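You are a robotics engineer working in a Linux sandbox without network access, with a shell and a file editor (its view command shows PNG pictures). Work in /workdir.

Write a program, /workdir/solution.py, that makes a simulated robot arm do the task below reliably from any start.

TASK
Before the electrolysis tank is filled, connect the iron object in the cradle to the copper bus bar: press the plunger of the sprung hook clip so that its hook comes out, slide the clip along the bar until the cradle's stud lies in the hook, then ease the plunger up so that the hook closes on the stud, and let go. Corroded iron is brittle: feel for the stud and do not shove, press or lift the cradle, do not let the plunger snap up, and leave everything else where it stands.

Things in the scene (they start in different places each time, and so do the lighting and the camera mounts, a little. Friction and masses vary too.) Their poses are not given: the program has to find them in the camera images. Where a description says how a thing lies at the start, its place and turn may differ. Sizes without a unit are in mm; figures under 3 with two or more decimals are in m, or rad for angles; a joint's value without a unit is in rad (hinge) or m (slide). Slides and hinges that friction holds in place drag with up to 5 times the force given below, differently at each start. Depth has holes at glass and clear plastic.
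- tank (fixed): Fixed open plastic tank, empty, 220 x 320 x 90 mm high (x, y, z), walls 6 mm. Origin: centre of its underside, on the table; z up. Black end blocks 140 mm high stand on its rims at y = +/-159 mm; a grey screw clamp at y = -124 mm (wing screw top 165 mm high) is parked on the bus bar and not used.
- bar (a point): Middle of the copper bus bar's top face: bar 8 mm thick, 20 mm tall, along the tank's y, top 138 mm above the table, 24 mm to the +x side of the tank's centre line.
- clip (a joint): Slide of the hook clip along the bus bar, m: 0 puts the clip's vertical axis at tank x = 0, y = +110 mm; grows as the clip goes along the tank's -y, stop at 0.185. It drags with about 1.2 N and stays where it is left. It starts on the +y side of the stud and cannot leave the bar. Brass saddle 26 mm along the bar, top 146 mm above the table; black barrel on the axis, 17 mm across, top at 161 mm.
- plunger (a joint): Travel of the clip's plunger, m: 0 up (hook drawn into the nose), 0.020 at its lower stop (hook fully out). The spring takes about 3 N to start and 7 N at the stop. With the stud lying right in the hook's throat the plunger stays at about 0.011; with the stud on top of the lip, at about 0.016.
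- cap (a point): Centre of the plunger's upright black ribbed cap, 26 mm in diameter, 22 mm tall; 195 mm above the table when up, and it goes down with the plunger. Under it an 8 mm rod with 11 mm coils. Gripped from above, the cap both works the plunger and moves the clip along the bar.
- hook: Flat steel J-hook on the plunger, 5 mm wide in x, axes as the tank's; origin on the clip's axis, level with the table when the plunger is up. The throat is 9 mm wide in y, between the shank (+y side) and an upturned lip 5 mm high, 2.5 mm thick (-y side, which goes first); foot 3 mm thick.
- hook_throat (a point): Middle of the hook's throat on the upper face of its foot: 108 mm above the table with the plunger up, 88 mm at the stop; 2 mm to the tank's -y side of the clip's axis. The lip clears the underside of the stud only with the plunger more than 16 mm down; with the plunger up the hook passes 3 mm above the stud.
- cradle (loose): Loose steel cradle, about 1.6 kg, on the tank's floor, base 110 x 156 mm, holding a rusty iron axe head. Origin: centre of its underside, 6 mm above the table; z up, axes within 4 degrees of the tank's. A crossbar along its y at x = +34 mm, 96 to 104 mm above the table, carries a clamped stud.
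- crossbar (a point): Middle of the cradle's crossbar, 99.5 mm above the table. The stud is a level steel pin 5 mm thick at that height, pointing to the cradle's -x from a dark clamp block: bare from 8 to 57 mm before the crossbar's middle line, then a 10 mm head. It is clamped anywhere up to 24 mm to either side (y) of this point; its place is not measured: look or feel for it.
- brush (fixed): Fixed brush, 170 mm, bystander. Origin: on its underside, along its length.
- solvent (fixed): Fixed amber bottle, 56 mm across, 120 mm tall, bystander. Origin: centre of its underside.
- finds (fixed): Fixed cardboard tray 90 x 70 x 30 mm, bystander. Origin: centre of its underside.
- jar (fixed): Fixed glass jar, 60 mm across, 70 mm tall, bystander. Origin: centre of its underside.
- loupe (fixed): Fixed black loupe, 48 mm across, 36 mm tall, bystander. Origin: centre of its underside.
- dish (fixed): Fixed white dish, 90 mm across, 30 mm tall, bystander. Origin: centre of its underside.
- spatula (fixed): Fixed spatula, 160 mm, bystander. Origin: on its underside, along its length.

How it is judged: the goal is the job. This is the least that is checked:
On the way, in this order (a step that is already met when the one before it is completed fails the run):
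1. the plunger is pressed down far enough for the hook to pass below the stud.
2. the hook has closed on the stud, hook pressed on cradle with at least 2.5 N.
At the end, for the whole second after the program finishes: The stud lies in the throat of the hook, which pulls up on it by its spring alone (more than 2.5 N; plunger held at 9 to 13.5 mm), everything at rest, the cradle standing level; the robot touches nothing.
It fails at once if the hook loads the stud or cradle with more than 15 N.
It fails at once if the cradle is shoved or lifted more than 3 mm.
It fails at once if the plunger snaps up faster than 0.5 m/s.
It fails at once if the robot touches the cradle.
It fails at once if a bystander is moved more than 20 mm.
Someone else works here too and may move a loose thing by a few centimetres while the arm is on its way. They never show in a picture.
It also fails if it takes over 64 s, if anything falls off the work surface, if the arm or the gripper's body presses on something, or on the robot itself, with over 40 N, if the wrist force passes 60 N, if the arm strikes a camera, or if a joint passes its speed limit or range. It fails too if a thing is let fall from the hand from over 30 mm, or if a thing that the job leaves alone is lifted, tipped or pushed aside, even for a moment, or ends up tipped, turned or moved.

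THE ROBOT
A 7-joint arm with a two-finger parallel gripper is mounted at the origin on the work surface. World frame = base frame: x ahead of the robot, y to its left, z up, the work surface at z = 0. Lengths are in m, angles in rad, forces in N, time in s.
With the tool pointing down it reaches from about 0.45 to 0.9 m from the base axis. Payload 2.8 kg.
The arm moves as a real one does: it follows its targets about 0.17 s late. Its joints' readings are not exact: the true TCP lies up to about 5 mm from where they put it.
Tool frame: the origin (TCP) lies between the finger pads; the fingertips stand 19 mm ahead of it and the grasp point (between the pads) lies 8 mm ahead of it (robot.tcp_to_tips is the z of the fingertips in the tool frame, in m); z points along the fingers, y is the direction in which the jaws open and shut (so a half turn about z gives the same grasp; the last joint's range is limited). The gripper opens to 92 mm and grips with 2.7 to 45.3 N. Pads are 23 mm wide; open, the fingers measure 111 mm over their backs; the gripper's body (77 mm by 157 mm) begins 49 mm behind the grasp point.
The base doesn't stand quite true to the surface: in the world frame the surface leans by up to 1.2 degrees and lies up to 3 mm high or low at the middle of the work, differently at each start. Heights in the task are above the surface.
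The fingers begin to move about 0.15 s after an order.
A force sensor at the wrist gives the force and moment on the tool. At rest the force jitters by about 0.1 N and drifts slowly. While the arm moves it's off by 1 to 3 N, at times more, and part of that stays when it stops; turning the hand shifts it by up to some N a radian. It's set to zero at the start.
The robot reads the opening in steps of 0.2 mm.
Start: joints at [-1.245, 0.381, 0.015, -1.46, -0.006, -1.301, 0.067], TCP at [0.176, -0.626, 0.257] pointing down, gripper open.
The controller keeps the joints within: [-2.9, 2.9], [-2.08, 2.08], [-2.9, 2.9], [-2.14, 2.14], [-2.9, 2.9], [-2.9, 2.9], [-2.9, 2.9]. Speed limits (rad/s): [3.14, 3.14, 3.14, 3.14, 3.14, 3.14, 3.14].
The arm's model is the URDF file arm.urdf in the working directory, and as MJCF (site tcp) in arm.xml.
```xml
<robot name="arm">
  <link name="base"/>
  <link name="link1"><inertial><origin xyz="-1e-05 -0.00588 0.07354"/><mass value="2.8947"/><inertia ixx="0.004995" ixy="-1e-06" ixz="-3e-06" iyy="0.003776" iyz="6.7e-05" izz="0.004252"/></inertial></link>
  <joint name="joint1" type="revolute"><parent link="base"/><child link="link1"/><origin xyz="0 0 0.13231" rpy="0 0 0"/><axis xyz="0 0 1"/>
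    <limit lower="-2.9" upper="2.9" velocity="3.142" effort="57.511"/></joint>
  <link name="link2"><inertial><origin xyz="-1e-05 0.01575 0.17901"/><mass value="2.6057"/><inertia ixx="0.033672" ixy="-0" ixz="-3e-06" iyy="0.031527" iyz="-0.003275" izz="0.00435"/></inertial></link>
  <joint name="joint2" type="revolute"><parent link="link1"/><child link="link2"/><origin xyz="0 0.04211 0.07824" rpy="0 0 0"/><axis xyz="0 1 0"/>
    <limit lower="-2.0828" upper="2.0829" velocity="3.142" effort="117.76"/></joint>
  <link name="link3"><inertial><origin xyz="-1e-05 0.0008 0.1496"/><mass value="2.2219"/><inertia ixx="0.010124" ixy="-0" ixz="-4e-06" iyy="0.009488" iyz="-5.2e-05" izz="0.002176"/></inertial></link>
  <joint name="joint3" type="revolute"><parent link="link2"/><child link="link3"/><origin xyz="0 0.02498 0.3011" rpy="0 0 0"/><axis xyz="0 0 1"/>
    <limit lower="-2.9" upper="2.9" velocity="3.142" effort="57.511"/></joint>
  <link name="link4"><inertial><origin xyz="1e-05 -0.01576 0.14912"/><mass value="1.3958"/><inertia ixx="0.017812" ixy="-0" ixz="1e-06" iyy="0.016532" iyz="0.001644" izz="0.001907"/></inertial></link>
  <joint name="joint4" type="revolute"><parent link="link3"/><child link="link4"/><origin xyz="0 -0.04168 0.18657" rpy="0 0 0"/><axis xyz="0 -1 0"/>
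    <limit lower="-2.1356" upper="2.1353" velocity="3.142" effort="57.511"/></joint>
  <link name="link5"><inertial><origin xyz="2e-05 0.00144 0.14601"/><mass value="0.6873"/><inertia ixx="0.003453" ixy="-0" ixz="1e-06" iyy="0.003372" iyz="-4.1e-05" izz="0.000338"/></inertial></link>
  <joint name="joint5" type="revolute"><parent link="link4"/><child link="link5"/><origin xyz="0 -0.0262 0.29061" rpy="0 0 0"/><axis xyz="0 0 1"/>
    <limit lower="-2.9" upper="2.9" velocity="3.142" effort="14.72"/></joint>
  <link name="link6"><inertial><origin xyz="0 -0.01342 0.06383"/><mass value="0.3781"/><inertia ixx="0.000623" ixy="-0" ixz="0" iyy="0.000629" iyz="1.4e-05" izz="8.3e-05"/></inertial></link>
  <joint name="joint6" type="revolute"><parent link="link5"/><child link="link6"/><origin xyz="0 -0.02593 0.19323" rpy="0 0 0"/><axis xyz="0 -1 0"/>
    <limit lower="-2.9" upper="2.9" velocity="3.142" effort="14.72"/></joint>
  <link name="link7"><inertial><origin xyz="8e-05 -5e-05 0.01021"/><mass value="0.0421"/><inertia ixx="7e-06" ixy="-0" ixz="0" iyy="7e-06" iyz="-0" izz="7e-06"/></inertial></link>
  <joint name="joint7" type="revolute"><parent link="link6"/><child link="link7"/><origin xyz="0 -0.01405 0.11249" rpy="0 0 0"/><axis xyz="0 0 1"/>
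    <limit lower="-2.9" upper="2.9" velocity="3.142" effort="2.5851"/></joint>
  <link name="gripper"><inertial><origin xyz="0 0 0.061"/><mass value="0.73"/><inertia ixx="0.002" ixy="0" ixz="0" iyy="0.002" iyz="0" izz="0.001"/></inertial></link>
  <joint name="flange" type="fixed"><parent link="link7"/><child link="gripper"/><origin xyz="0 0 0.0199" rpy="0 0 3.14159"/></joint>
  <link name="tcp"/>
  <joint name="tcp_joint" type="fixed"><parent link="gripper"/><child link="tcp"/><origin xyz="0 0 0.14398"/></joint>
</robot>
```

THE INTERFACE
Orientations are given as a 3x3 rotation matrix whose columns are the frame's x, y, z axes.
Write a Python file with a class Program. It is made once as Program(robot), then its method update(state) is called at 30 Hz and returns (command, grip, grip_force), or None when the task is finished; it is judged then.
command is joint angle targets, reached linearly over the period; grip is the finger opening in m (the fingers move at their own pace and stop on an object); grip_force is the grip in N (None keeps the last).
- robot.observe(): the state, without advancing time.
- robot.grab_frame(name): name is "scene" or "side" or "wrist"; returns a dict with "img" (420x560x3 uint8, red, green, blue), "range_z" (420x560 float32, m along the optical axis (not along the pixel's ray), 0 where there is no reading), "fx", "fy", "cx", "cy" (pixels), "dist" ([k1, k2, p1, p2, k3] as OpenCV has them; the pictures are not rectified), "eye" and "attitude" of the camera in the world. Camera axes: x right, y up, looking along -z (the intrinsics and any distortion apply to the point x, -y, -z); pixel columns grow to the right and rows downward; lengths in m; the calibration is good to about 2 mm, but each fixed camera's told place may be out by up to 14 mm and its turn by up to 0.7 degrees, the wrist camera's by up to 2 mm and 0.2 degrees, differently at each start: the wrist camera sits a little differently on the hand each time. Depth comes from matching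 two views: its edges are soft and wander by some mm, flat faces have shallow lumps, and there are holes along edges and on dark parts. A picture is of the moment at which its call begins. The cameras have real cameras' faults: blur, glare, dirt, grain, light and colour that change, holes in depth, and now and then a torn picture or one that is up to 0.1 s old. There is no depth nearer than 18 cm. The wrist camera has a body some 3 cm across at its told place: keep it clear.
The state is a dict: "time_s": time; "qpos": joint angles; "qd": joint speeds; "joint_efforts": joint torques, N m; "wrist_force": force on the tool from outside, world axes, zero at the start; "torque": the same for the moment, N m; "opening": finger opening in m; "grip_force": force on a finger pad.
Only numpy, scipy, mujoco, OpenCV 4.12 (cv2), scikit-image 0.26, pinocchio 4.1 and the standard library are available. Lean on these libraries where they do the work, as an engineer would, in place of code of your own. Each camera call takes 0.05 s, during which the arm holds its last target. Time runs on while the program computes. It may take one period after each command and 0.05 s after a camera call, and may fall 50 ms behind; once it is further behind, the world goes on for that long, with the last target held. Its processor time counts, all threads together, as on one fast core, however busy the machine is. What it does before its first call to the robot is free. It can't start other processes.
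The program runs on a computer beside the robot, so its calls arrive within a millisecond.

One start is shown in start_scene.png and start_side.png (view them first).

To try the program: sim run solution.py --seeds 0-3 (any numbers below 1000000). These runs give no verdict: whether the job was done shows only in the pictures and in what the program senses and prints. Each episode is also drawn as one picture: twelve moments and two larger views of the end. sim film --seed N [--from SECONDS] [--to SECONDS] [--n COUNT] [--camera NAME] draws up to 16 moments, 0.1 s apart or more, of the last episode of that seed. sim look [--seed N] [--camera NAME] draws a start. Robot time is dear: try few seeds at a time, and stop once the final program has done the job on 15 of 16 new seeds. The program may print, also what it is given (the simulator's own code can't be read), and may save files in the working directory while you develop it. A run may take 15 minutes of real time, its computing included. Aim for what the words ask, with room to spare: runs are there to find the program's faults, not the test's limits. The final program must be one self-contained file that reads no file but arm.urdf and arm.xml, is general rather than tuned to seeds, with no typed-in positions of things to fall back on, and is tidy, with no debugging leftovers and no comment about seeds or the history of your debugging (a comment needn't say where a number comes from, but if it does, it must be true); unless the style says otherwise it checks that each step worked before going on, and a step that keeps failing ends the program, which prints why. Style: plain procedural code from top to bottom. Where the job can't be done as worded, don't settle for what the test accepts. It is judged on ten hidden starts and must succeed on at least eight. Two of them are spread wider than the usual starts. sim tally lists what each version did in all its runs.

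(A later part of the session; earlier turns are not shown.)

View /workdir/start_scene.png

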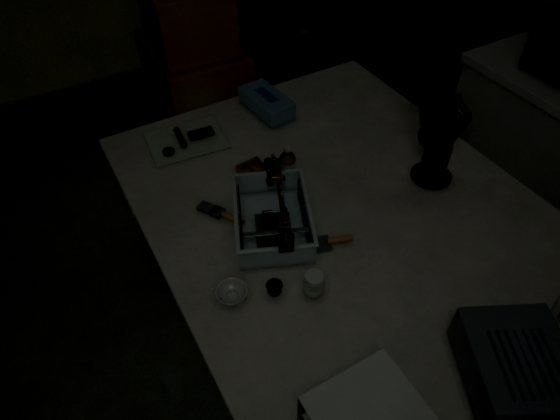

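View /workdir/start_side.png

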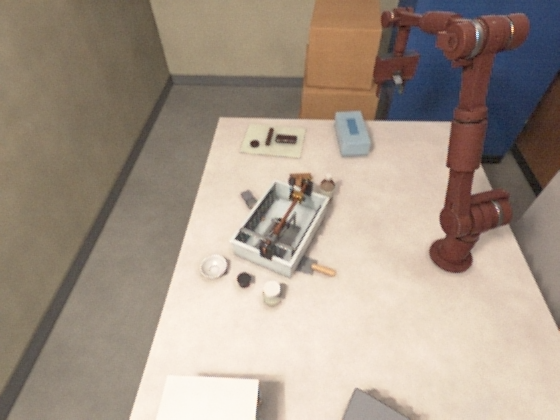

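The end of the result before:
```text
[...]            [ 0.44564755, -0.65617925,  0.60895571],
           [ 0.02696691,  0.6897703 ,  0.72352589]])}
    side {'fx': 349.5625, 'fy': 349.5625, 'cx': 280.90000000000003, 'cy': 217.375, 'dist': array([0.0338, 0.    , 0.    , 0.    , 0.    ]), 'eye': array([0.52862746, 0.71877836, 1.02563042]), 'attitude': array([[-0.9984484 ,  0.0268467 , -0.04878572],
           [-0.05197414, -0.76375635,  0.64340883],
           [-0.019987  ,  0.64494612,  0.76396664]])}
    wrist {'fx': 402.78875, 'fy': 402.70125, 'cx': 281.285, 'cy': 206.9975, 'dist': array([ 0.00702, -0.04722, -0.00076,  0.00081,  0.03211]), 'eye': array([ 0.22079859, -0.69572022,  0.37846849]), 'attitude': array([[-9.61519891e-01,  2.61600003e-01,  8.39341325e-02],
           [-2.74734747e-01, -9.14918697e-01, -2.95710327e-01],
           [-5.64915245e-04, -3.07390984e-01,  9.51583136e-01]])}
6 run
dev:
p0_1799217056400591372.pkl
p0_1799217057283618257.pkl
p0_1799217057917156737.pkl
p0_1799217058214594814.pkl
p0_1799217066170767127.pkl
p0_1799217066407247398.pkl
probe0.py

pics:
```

```bash
cd /workdir; cat > dev/v0.py <<'E'
import numpy as np,pickle,glob,cv2
def cloud(f):
    h,w=f['range_z'].shape
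    u,v=np.meshgrid(np.arange(w),np.arange(h))
    K=np.array([[f['fx'],0,f['cx']],[0,f['fy'],f['cy']],[0,0,1]])
    n=cv2.undistortPoints(np.stack([u,v],-1).reshape(-1,1,2).astype(np.float64),K,f['dist']).reshape(h,w,2)
    z=f['range_z']
    return np.stack([n[...,0]*z,-n[...,1]*z,-z],-1)@f['attitude'].T+f['eye'], z>0
if __name__=='__main__':
  rows=[]
  for p in sorted(glob.glob('dev/p0_*')):
    st,fr=pickle.load(open(p,'rb'))
    r=[]
    for n in('scene','side'):
        P,ok=cloud(fr[n]);P=P[ok];C=fr[n]['img'][ok]
        i=((1.05-P[:,0])/.003).astype(int);j=((.45-P[:,1])/.003).astype(int)
        m=(i>=0)&(i<260)&(j>=0)&(j<300)
        o=np.argsort(P[m,2]);H=np.zeros((260,300),np.uint8);I=np.zeros((260,300,3),np.uint8)
        H[i[m][o],j[m][o]]=np.clip(P[m,2][o]*1200+30,1,255);I[i[m][o],j[m][o]]=C[m][o]
        r+=[cv2.applyColorMap(H,cv2.COLORMAP_TURBO),I[...,::-1]]
    rows.append(np.hstack(r))
  cv2.imwrite('dev/a.png',np.vstack(rows))
  cv2.imwrite('dev/b.png',fr['wrist']['img'][...,::-1])
E
python3 dev/v0.py
```

View /workdir/dev/a.png

View /workdir/dev/b.png

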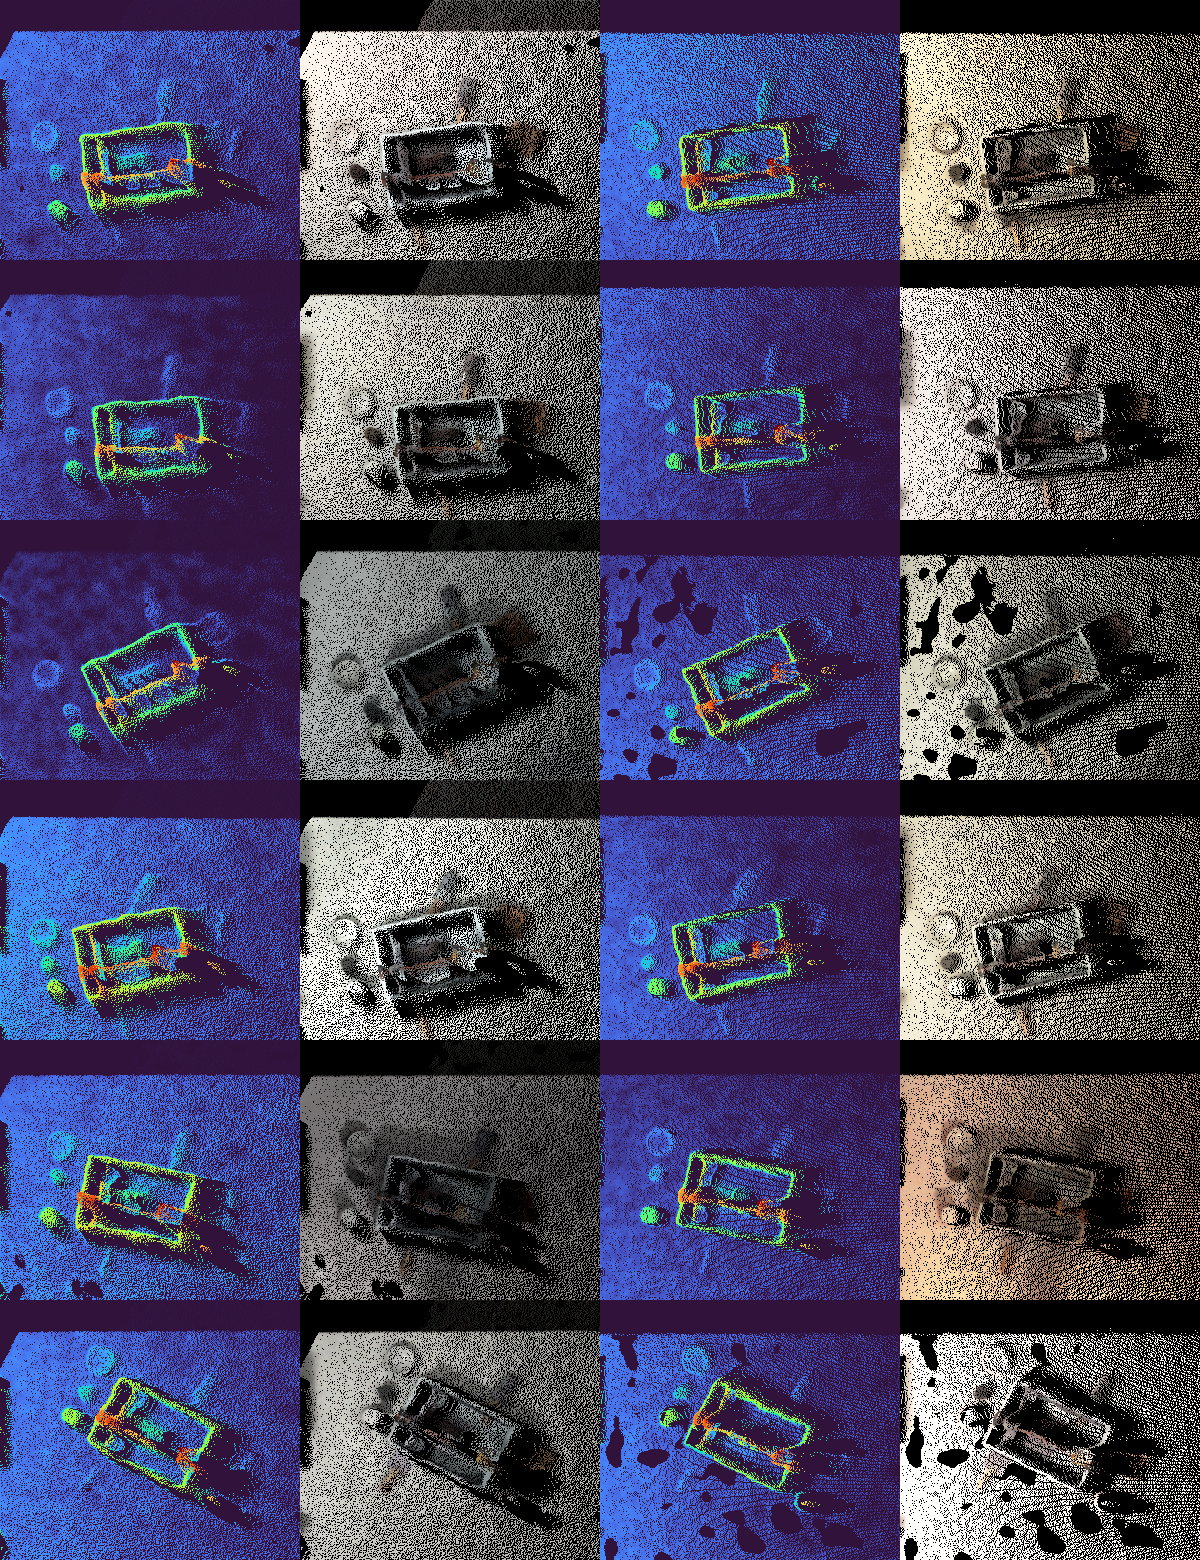

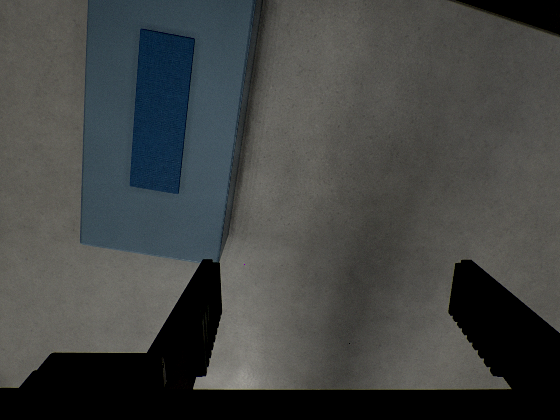

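```bash
cd /workdir; cat > dev/base.py <<'E'
import cv2
import mujoco
import numpy as np
from scipy.spatial.transform import Rotation

cv2.setNumThreads(1)
DT = 1 / 30
MODEL = mujoco.MjModel.from_xml_path("arm.xml")
DATA = mujoco.MjData(MODEL)

def tool_pose(q):
    DATA.qpos[:] = q
    mujoco.mj_kinematics(MODEL, DATA)
    return DATA.site_xpos[0].copy(), DATA.site_xmat[0].reshape(3, 3).copy()

def solve_ik(q, pos, rot):
    q = q.copy()
    jac = np.zeros((6, 7))
    for _ in range(50):
        p, r = tool_pose(q)
        err = np.r_[pos - p, Rotation.from_matrix(rot @ r.T).as_rotvec()]
        if np.abs(err).max() < 1e-6:
            break
        mujoco.mj_comPos(MODEL, DATA)
        mujoco.mj_jacSite(MODEL, DATA, jac[:3], jac[3:], 0)
        jac[:, 2] = 0
        dq = jac.T @ np.linalg.solve(jac @ jac.T + 1e-5 * np.eye(6), err)
        q += dq / max(1, np.abs(dq).max() / 0.2)
    return q

def intr(f): return np.array([[f['fx'],0,f['cx']],[0,f['fy'],f['cy']],[0,0,1]])
def cloud(f, step=1):
    v, u = np.nonzero(f["range_z"][::step, ::step])
    v, u = v * step, u * step
    z = f["range_z"][v, u]
    n = cv2.undistortPoints(np.c_[u, v].astype(np.float32)[:, None], intr(f), f["dist"])[:, 0]
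    return np.c_[n[:, 0] * z, -n[:, 1] * z, -z] @ f["attitude"].T + f["eye"]

def table_plane(p):
    p = p[np.abs(p[:, 2]) < 0.04][::5]
    a = np.c_[p[:, :2], np.ones(len(p))]
    c = np.array([0, 0, np.median(p[:, 2])])
    for band in (0.015, 0.008, 0.005, 0.003, 0.003):
        k = np.abs(a @ c - p[:, 2]) < band
        c = np.linalg.lstsq(a[k], p[k, 2], rcond=None)[0]
    return c

CELL=0.005
def templates():
    g=np.arange(-46,47)*CELL
    X,Y=np.meshgrid(g,g,indexing='ij')
    out=[]
    for yaw in np.radians(np.arange(0,360,3)):
        x=np.cos(yaw)*X+np.sin(yaw)*Y; y=-np.sin(yaw)*X+np.cos(yaw)*Y
        d=np.maximum(abs(x)-.107,abs(y)-.157)
        rim=(abs(d)<.007)*1.-.4*((d>.012)&(d<.03))
        bar=((abs(x-.024)<.009)&(abs(y)<.17))*1.
        out.append((yaw,np.dstack([rim,bar]).astype(np.float32)))
    return out
TEMPL=templates()
def coarse(frames):
    lo=np.array([0.,-.8]); n=(240,320)
    occ=np.zeros(n+(2,),np.float32)
    for f in frames:
        p=cloud(f)
        r=np.hypot(p[:,0],p[:,1])
        ij=np.rint((p[:,:2]-lo)/CELL).astype(int)
        k=(r>.22)&(r<1.1)&(ij>=0).all(1)&(ij<n).all(1)
        p,ij=p[k],ij[k]
        c=table_plane(p); h=p[:,2]-p[:,:2]@c[:2]-c[2]
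        for ch,(a,b) in enumerate(((.07,.1),(.115,.15))):
            m=np.zeros(n,np.float32); k=(h>a)&(h<b); m[ij[k,0],ij[k,1]]=1; occ[...,ch]+=m
    res=[]
    for yaw,t in TEMPL:
        _,s,_,(j,i)=cv2.minMaxLoc(cv2.matchTemplate(occ,t,cv2.TM_CCORR))
        res.append((s,yaw,lo+(np.array([i,j])+46)*CELL))
    b=int(np.argmax([r[0] for r in res]))
    print('coarse',res[b],'flip',max(res[(b+60+d)%120][0] for d in(-1,0,1)))
    return res[b]
E
cat > dev/t1.py <<'E'
import sys,glob,pickle,time; sys.path.insert(0,'dev')
from base import *
for p in sorted(glob.glob('dev/p0_*')):
    st,fr=pickle.load(open(p,'rb'));t=time.time()
    coarse([fr['scene'],fr['side']]);print(time.time()-t)
    P,R=tool_pose(st['qpos']);f=fr['wrist']
    print(R.T@(f['eye']-P),Rotation.from_matrix(R.T@f['attitude']).as_rotvec())
print(R,R.T@f['attitude'])
E
python3 dev/t1.py
```

```text
coarse (1003.7999877929688, np.float64(3.246312408709453), array([0.55, 0.04])) flip 741.0
2.8456990718841553
[ 0.08002824 -0.0210909  -0.12471557] [2.05780676 2.05645934 0.31602023]
coarse (650.7999877929688, np.float64(3.193952531149623), array([0.515, 0.   ])) flip 537.7999877929688
2.437887191772461
[ 0.0800051  -0.02099365 -0.12469818] [2.05760069 2.05658669 0.31613347]
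coarse (972.0, np.float64(3.5604716740684323), array([0.57 , 0.015])) flip 711.0
2.2065582275390625
[ 0.08002569 -0.02107109 -0.1247237 ] [2.05774339 2.05653821 0.3160526 ]
coarse (1043.0, np.float64(3.351032163829113), array([0.535, 0.055])) flip 758.0
2.3956563472747803
[ 0.08003065 -0.02107057 -0.12468408] [2.05779939 2.05648358 0.31600674]
coarse (951.2000122070312, np.float64(2.9321531433504737), array([0.57 , 0.045])) flip 739.2000122070312
2.2706820964813232
[ 0.08001274 -0.02105673 -0.12469411] [2.05766323 2.05657668 0.31608857]
coarse (883.7999877929688, np.float64(2.670353755551324), array([0.65 , 0.005])) flip 632.4000244140625
2.3019611835479736
[ 0.0800488  -0.02097321 -0.1247306 ] [2.05758948 2.05675542 0.31596241]
[[ 2.74340033e-01 -9.61631529e-01 -1.53268726e-03]
 [-9.61602856e-01 -2.74343723e-01  7.44773838e-03]
 [-7.58246317e-03 -5.69376347e-04 -9.99971091e-01]] [[ 4.06602166e-04  9.53886566e-01  3.00167044e-01]
 [ 9.99999917e-01 -3.85587820e-04 -1.29245005e-04]
 [-7.54431830e-06  3.00167071e-01 -9.53886644e-01]]
```

```bash
cd /workdir; cat > dev/probe1.py <<'E'
exec(open('/workdir/dev/base.py').read())
import pickle,time
class Program:
    def __init__(s, robot):
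        s.r=robot; s.g=s.run()
    def update(s,st):
        s.st=st
        return next(s.g,None)
    def move(s,q1,T):
        q0=s.q.copy();n=int(T/DT)
        for i in range(1,n+1):
            u=i/n;u=u**3*(10-15*u+6*u*u);s.q=q0+(q1-q0)*u
            yield s.q,.092,20
    def run(s):
        s.q=s.st['qpos'].copy()
        _,yaw,c=coarse([s.r.grab_frame(n) for n in('scene','side')])
        Rt=Rotation.from_euler('z',yaw).as_matrix();R=Rt@np.diag([-1,1,-1]);o=np.r_[c,0]
        out=[]
        for p,T in(((.02,.02,.33),2.5),((0,.02,.24),1.2),((0.03,.08,.24),1.2),((.05,.02,.24),1.2)):
            yield from s.move(solve_ik(s.q,o+Rt@p,R),T)
            for i in range(15): yield s.q,.092,20
            out.append((s.st,s.r.grab_frame('wrist'),s.q.copy()))
            print(s.st['time_s'],s.st['wrist_force'],(tool_pose(s.st['qpos'])[0]-tool_pose(s.q)[0])*1e3)
        pickle.dump((yaw,c,out),open('/workdir/dev/p1_%d.pkl'%time.time_ns(),'wb'))
E
sim run dev/probe1.py --seeds 0-5
cat > dev/v1.py <<'E'
import numpy as np,pickle,glob,cv2,sys
sys.path.insert(0,'dev');from v0 import cloud
for k,p in enumerate(sorted(glob.glob('dev/p1_*'))):
    yaw,c,out=pickle.load(open(p,'rb'))
    a=np.hstack([o[1]['img'][...,::-1] for o in out[:3]])
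    b=[]
    for o in out[:3]:
        P,ok=cloud(o[1]);H=cv2.applyColorMap(np.clip(P[...,2]*1200+15,0,255).astype(np.uint8),cv2.COLORMAP_TURBO);H[~ok]=0;b.append(H)
    cv2.imwrite(f'dev/w{k}.png',np.vstack([a,np.hstack(b)]))
E
python3 dev/v1.py
```

View /workdir/dev/w0.png

View /workdir/dev/w5.png

```text
seed 0: ran (11.35 s, 1.65 s of it while the program computed)
  peaks (forces smoothed over 0.04 s; joint_speed as a share of its limit): {'wrist_N': 0.79, 'joint_speed': 0.34}
  printed:
    coarse (1043.0, np.float64(3.351032163829113), array([0.535, 0.055])) flip 758.0
    4.75 [-1.57343943 -1.10164844  0.1735247 ] [ 0.03809907 -0.22088376 -0.043497  ]
    6.5 [-1.42586489 -0.6049159   0.03633304] [ 0.04885479 -0.07435885  0.13655394]
    8.25 [-1.37068713 -1.1828513   0.34878488] [ 0.06969247  0.50871065 -0.01338103]
    10.0 [-1.43949921 -1.15670594  0.12633918] [ 0.03080643 -0.17844244 -0.0466533 ]
seed 1: ran (11.39 s, 1.69 s of it while the program computed)
  peaks (forces smoothed over 0.04 s; joint_speed as a share of its limit): {'wrist_N': 0.8, 'joint_speed': 0.31}
  printed:
    coarse (972.0, np.float64(3.5604716740684323), array([0.57 , 0.015])) flip 711.0
    4.7917 [-0.11843545  1.28867827  0.18705647] [-0.15789571  0.10516861 -0.03697731]
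    6.5417 [-0.25163576  1.42927311  0.13620168] [0.04502024 0.0176678  0.15389654]
    8.2917 [0.07115895 1.3936945  0.51197297] [-0.01104754 -0.01413864  0.05127963]
    10.0417 [0.22813295 1.14379297 0.3306271 ] [ 0.05531055  0.22997446 -0.00489128]
seed 2: ran (11.07 s, 1.38 s of it while the program computed)
  peaks (forces smoothed over 0.04 s; joint_speed as a share of its limit): {'wrist_N': 0.76, 'joint_speed': 0.31}
  printed:
    coarse (650.7999877929688, np.float64(3.193952531149623), array([0.515, 0.   ])) flip 537.7999877929688
    4.475 [0.08067662 0.30378867 0.29833351] [-0.006405   -0.02486355 -0.05949097]
    6.225 [-0.1412485   0.34148688  0.2572143 ] [ 0.01881472 -0.09794446  0.1276349 ]
    7.975 [-0.17875985  0.10163961  0.02548501] [ 0.0130052   0.0611379  -0.00508779]
    9.725 [-0.10611616 -0.0779405  -0.12385263] [-0.01975762 -0.10298114 -0.04358817]
seed 3: ran (11.19 s, 1.49 s of it while the program computed)
  peaks (forces smoothed over 0.04 s; joint_speed as a share of its limit): {'wrist_N': 0.89, 'joint_speed': 0.33}
  printed:
    coarse (1003.7999877929688, np.float64(3.246312408709453), array([0.55, 0.04])) flip 741.0
    4.5917 [-0.22221295 -0.18374191  0.00727299] [ 0.07899455 -0.16106781 -0.02997682]
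    6.3417 [-0.18979968  0.07555099 -0.22440258] [0.05547683 0.03573739 0.14451693]
    8.0917 [-0.01580722 -0.0217351  -0.14458162] [ 0.01316061  0.37584813 -0.00675924]
    9.8417 [-0.1772196  -0.13666428 -0.2730613 ] [ 0.05909966  0.12007404 -0.01944457]
seed 4: ran (10.3 s, 0.6 s of it while the program computed)
  peaks (forces smoothed over 0.04 s; joint_speed as a share of its limit): {'wrist_N': 0.88, 'joint_speed': 0.33}
  printed:
    coarse (951.2000122070312, np.float64(2.9321531433504737), array([0.57 , 0.045])) flip 739.2000122070312
    3.7 [ 1.13172784 -0.07619538  0.31914159] [-0.0386108  -0.00636577 -0.04928015]
    5.45 [ 0.52795646  0.08163411 -0.28786661] [ 0.10598292 -1.06885862  0.12462218]
    7.2 [ 0.81758224 -0.34242099  0.1723074 ] [ 0.10870655  1.24080418 -0.01975178]
    8.95 [ 0.84272954 -0.31277061  0.20977212] [0.04077457 0.16534439 0.00268821]
seed 5: ran (11.07 s, 1.37 s of it while the program computed)
  peaks (forces smoothed over 0.04 s; joint_speed as a share of its limit): {'wrist_N': 0.88, 'joint_speed': 0.32}
  printed:
    coarse (883.7999877929688, np.float64(2.670353755551324), array([0.65 , 0.005])) flip 632.4000244140625
    4.4667 [-0.312692   -0.42939126  0.21594949] [ 0.02247968 -0.45867484 -0.0668968 ]
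    6.2167 [-0.24970187 -0.34574648  0.26287682] [ 0.04680265 -0.03947727  0.14019102]
    7.9667 [ 0.02948928 -0.11544417 -0.05580557] [ 0.49324387 -0.0260049  -0.09314609]
    9.7167 [-0.14590317 -0.36390068  0.292454  ] [-0.0337567  -0.18138618 -0.03800835]
seed 0 drawn, picture: /workdir/pics/film_12_0.png
seed 1 drawn, picture: /workdir/pics/film_12_1.png
seed 2 drawn, picture: /workdir/pics/film_12_2.png
seed 3 drawn, picture: /workdir/pics/film_12_3.png
seed 4 drawn, picture: /workdir/pics/film_12_4.png
seed 5 drawn, picture: /workdir/pics/film_12_5.png
6 run
```

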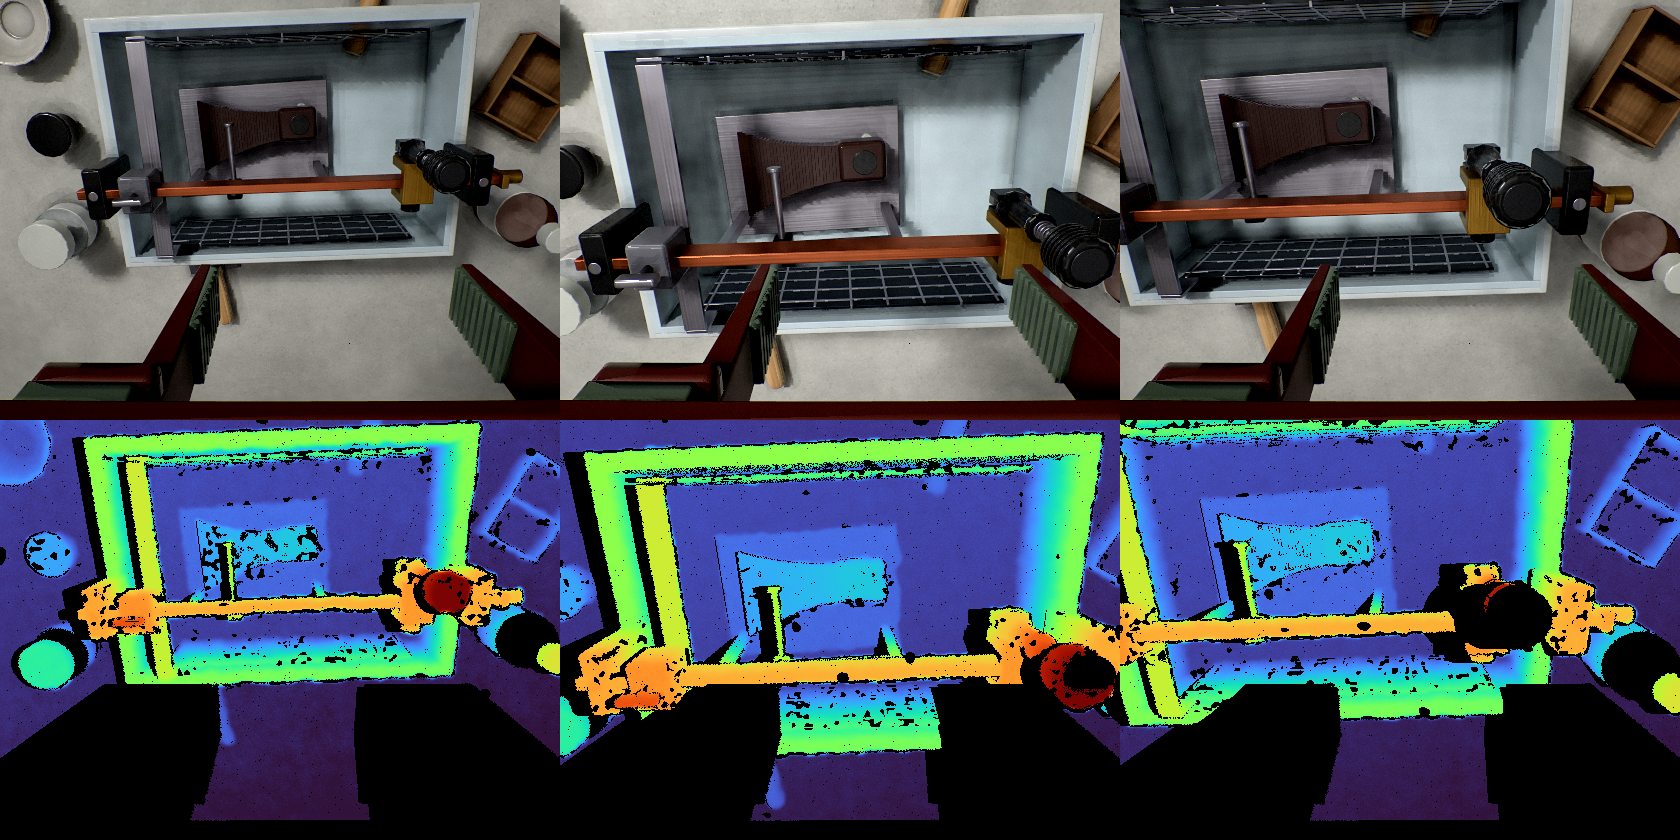

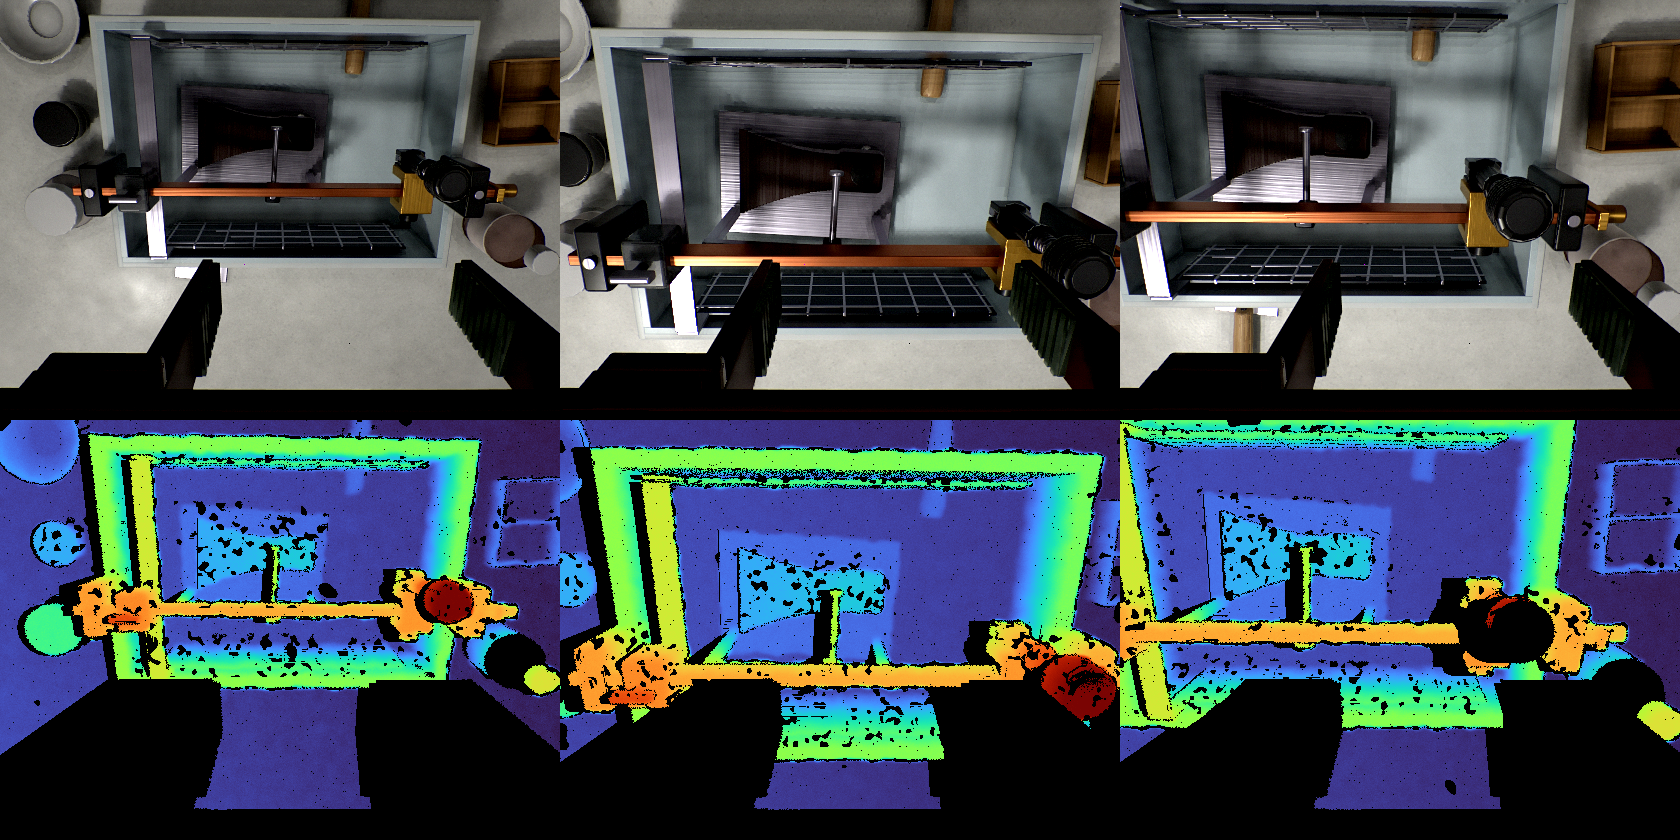

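```bash
cd /workdir; cat > dev/t2.py <<'E'
import sys,glob,pickle,time; sys.path.insert(0,'dev')
from base import *
rows=[]
for p in sorted(glob.glob('dev/p1_*')):
    yaw,c,out=pickle.load(open(p,'rb'))
    pl=table_plane(cloud(out[0][1]));
    z=np.r_[-pl[:2],1];z/=np.linalg.norm(z);y=np.array([-np.sin(yaw),np.cos(yaw),0]);y-=z*(y@z);y/=np.linalg.norm(y)
    R=np.c_[np.cross(y,z),y,z];o=np.r_[c,pl@np.r_[c,1]]
    print(np.degrees(pl[:2]),o)
    r=[]
    for st,f,q in out:
        P=(cloud(f)-o)@R*1e3
        b=P[(P[:,2]>128)&(P[:,2]<145)&(abs(P[:,1])<75)&(abs(P[:,0]-24)<25)]
        l=np.polyfit(b[:,1],b[:,0],1);lz=np.polyfit(b[:,1],b[:,2],1)
        cp=P[(P[:,2]>198)&(P[:,2]<220)&(abs(P[:,0])<40)&(P[:,1]>50)]
        s=P[(P[:,2]>92)&(P[:,2]<110)&(abs(P[:,1])<75)&(abs(P[:,0]-l[1]+24)<12)]
        print('  bar',np.degrees(l[0]).round(2),l[1].round(1),np.degrees(lz[0]).round(2),np.median(b[:,2]).round(1),'cap',len(cp),np.median(cp,0).round(1) if len(cp) else '', 'stud',len(s),np.median(s,0).round(1),np.percentile(s[:,1],[3,97]).round(1))
        im=np.zeros((220,400),np.uint8);k=(abs(P[:,0])<54)&(P[:,1]>-60)&(P[:,1]<139)&(P[:,2]>80);Q=P[k];Q=Q[np.argsort(Q[:,2])]
        im[(Q[:,0]*2+110).astype(int),(Q[:,1]*2+120).astype(int)]=np.clip((Q[:,2]-80)*1.9,1,255)
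        r.append(cv2.applyColorMap(im,cv2.COLORMAP_TURBO))
    rows.append(np.hstack(r))
cv2.imwrite('dev/a.png',np.vstack(rows))
E
python3 dev/t2.py
```

View /workdir/dev/a.png

```text
[1.91145759 0.5413262 ] [ 0.55        0.04       -0.00120893]
  bar -2.2 18.5 -0.28 134.0 cap 1029 [ -9.7 105.7 202.5] stud 84 [ -5.6 -47.4  97.8] [-49.  -46.1]
  bar -2.03 18.9 -0.36 134.3 cap 814 [ -3.  104.  202.6] stud 172 [ -5.1 -46.4  98.2] [-48.3 -44.9]
  bar -2.0 19.3 -0.14 134.8 cap 0  stud 181 [ -3.8 -46.5  98.7] [-48.3 -44.7]
  bar -2.21 19.6 -0.12 134.6 cap 0  stud 226 [ -5.5 -46.3  98.5] [-48.6 -44.6]
[-0.15377793  0.43416979] [0.57       0.015      0.00201448]
  bar -1.77 20.6 -0.13 133.9 cap 1007 [ -6.4  87.6 202.1] stud 96 [ -4.5 -47.6  97.5] [-49.3 -46. ]
  bar -1.11 20.9 0.06 133.9 cap 13 [  7.4  91.4 199.6] stud 171 [ -1.8 -46.8  97.7] [-48.9 -45. ]
  bar -1.06 21.3 0.07 134.2 cap 0  stud 212 [ -2.8 -46.7  98. ] [-48.4 -45.1]
  bar -1.21 21.6 -0.14 134.4 cap 0  stud 209 [ -2.3 -47.1  97.9] [-49.1 -45.6]
[1.10354023 0.73873055] [ 0.515       0.         -0.00235489]
  bar -2.18 15.2 -0.21 134.6 cap 1111 [-12.7  88.7 203.4] stud 73 [-10.2 -21.4  97.8] [-23.  -20.1]
  bar -2.24 15.7 -0.08 135.2 cap 273 [ -2.7  86.1 202.8] stud 168 [ -7.8 -21.   98.7] [-22.7 -19. ]
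  bar -2.1 15.6 0.01 135.6 cap 0  stud 198 [ -8.5 -20.9  99. ] [-22.5 -19.6]
  bar -2.21 16.0 -0.08 135.7 cap 0  stud 190 [ -7.3 -21.1  99.1] [-22.8 -19.2]
[0.967035   1.20928764] [0.535      0.055      0.00678374]
  bar 2.12 13.7 2.64 133.4 cap 1157 [-14.3  70.  201.1] stud 76 [-15.5  -3.6  96.8] [-6.2 67.8]
  bar 0.8 13.2 1.82 133.1 cap 0  stud 240 [-11.9  -2.8  97.3] [-5.5 71.5]
  bar 4.04 15.2 1.9 133.4 cap 0  stud 177 [-10.1  -3.2  97.2] [-5.1 70.3]
  bar 1.85 14.1 3.05 133.7 cap 0  stud 250 [-10.2  -3.4  97. ] [-5.3 63.9]
[ 0.34043713 -0.22053936] [0.57       0.045      0.00282175]
  bar 0.71 16.3 2.49 133.9 cap 1014 [-10.1  74.7 201.9] stud 64 [-11.8 -33.5  96.3] [-34.7  73. ]
  bar 0.03 16.1 1.54 133.8 cap 0  stud 191 [ -7.8 -31.9  97.6] [-34.1  67.9]
  bar 2.44 18.0 1.51 134.3 cap 0  stud 207 [ -6.5 -32.   97.6] [-34.  -30.5]
  bar 0.47 17.1 2.55 134.4 cap 0  stud 197 [ -8.8 -32.4  97.7] [-34.3  67.9]
[0.56625008 0.66611218] [ 0.65        0.005      -0.00085894]
  bar 0.48 26.2 -0.2 134.5 cap 1053 [  2.6 105.9 202.8] stud 86 [ 1.5 -8.5 98.3] [-10.4  -6.4]
  bar 1.03 25.8 0.17 134.5 cap 1603 [  4.  107.1 202.9] stud 181 [ 2.1 -7.5 98.5] [-9.7 -5.4]
  bar 0.67 26.3 -0.12 135.0 cap 0  stud 191 [ 1.  -7.1 98.6] [-9.2 -5.1]
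  bar 0.63 26.7 -0.25 134.9 cap 0  stud 157 [ 2.1 -7.8 98.6] [-9.8 -5.8]
```

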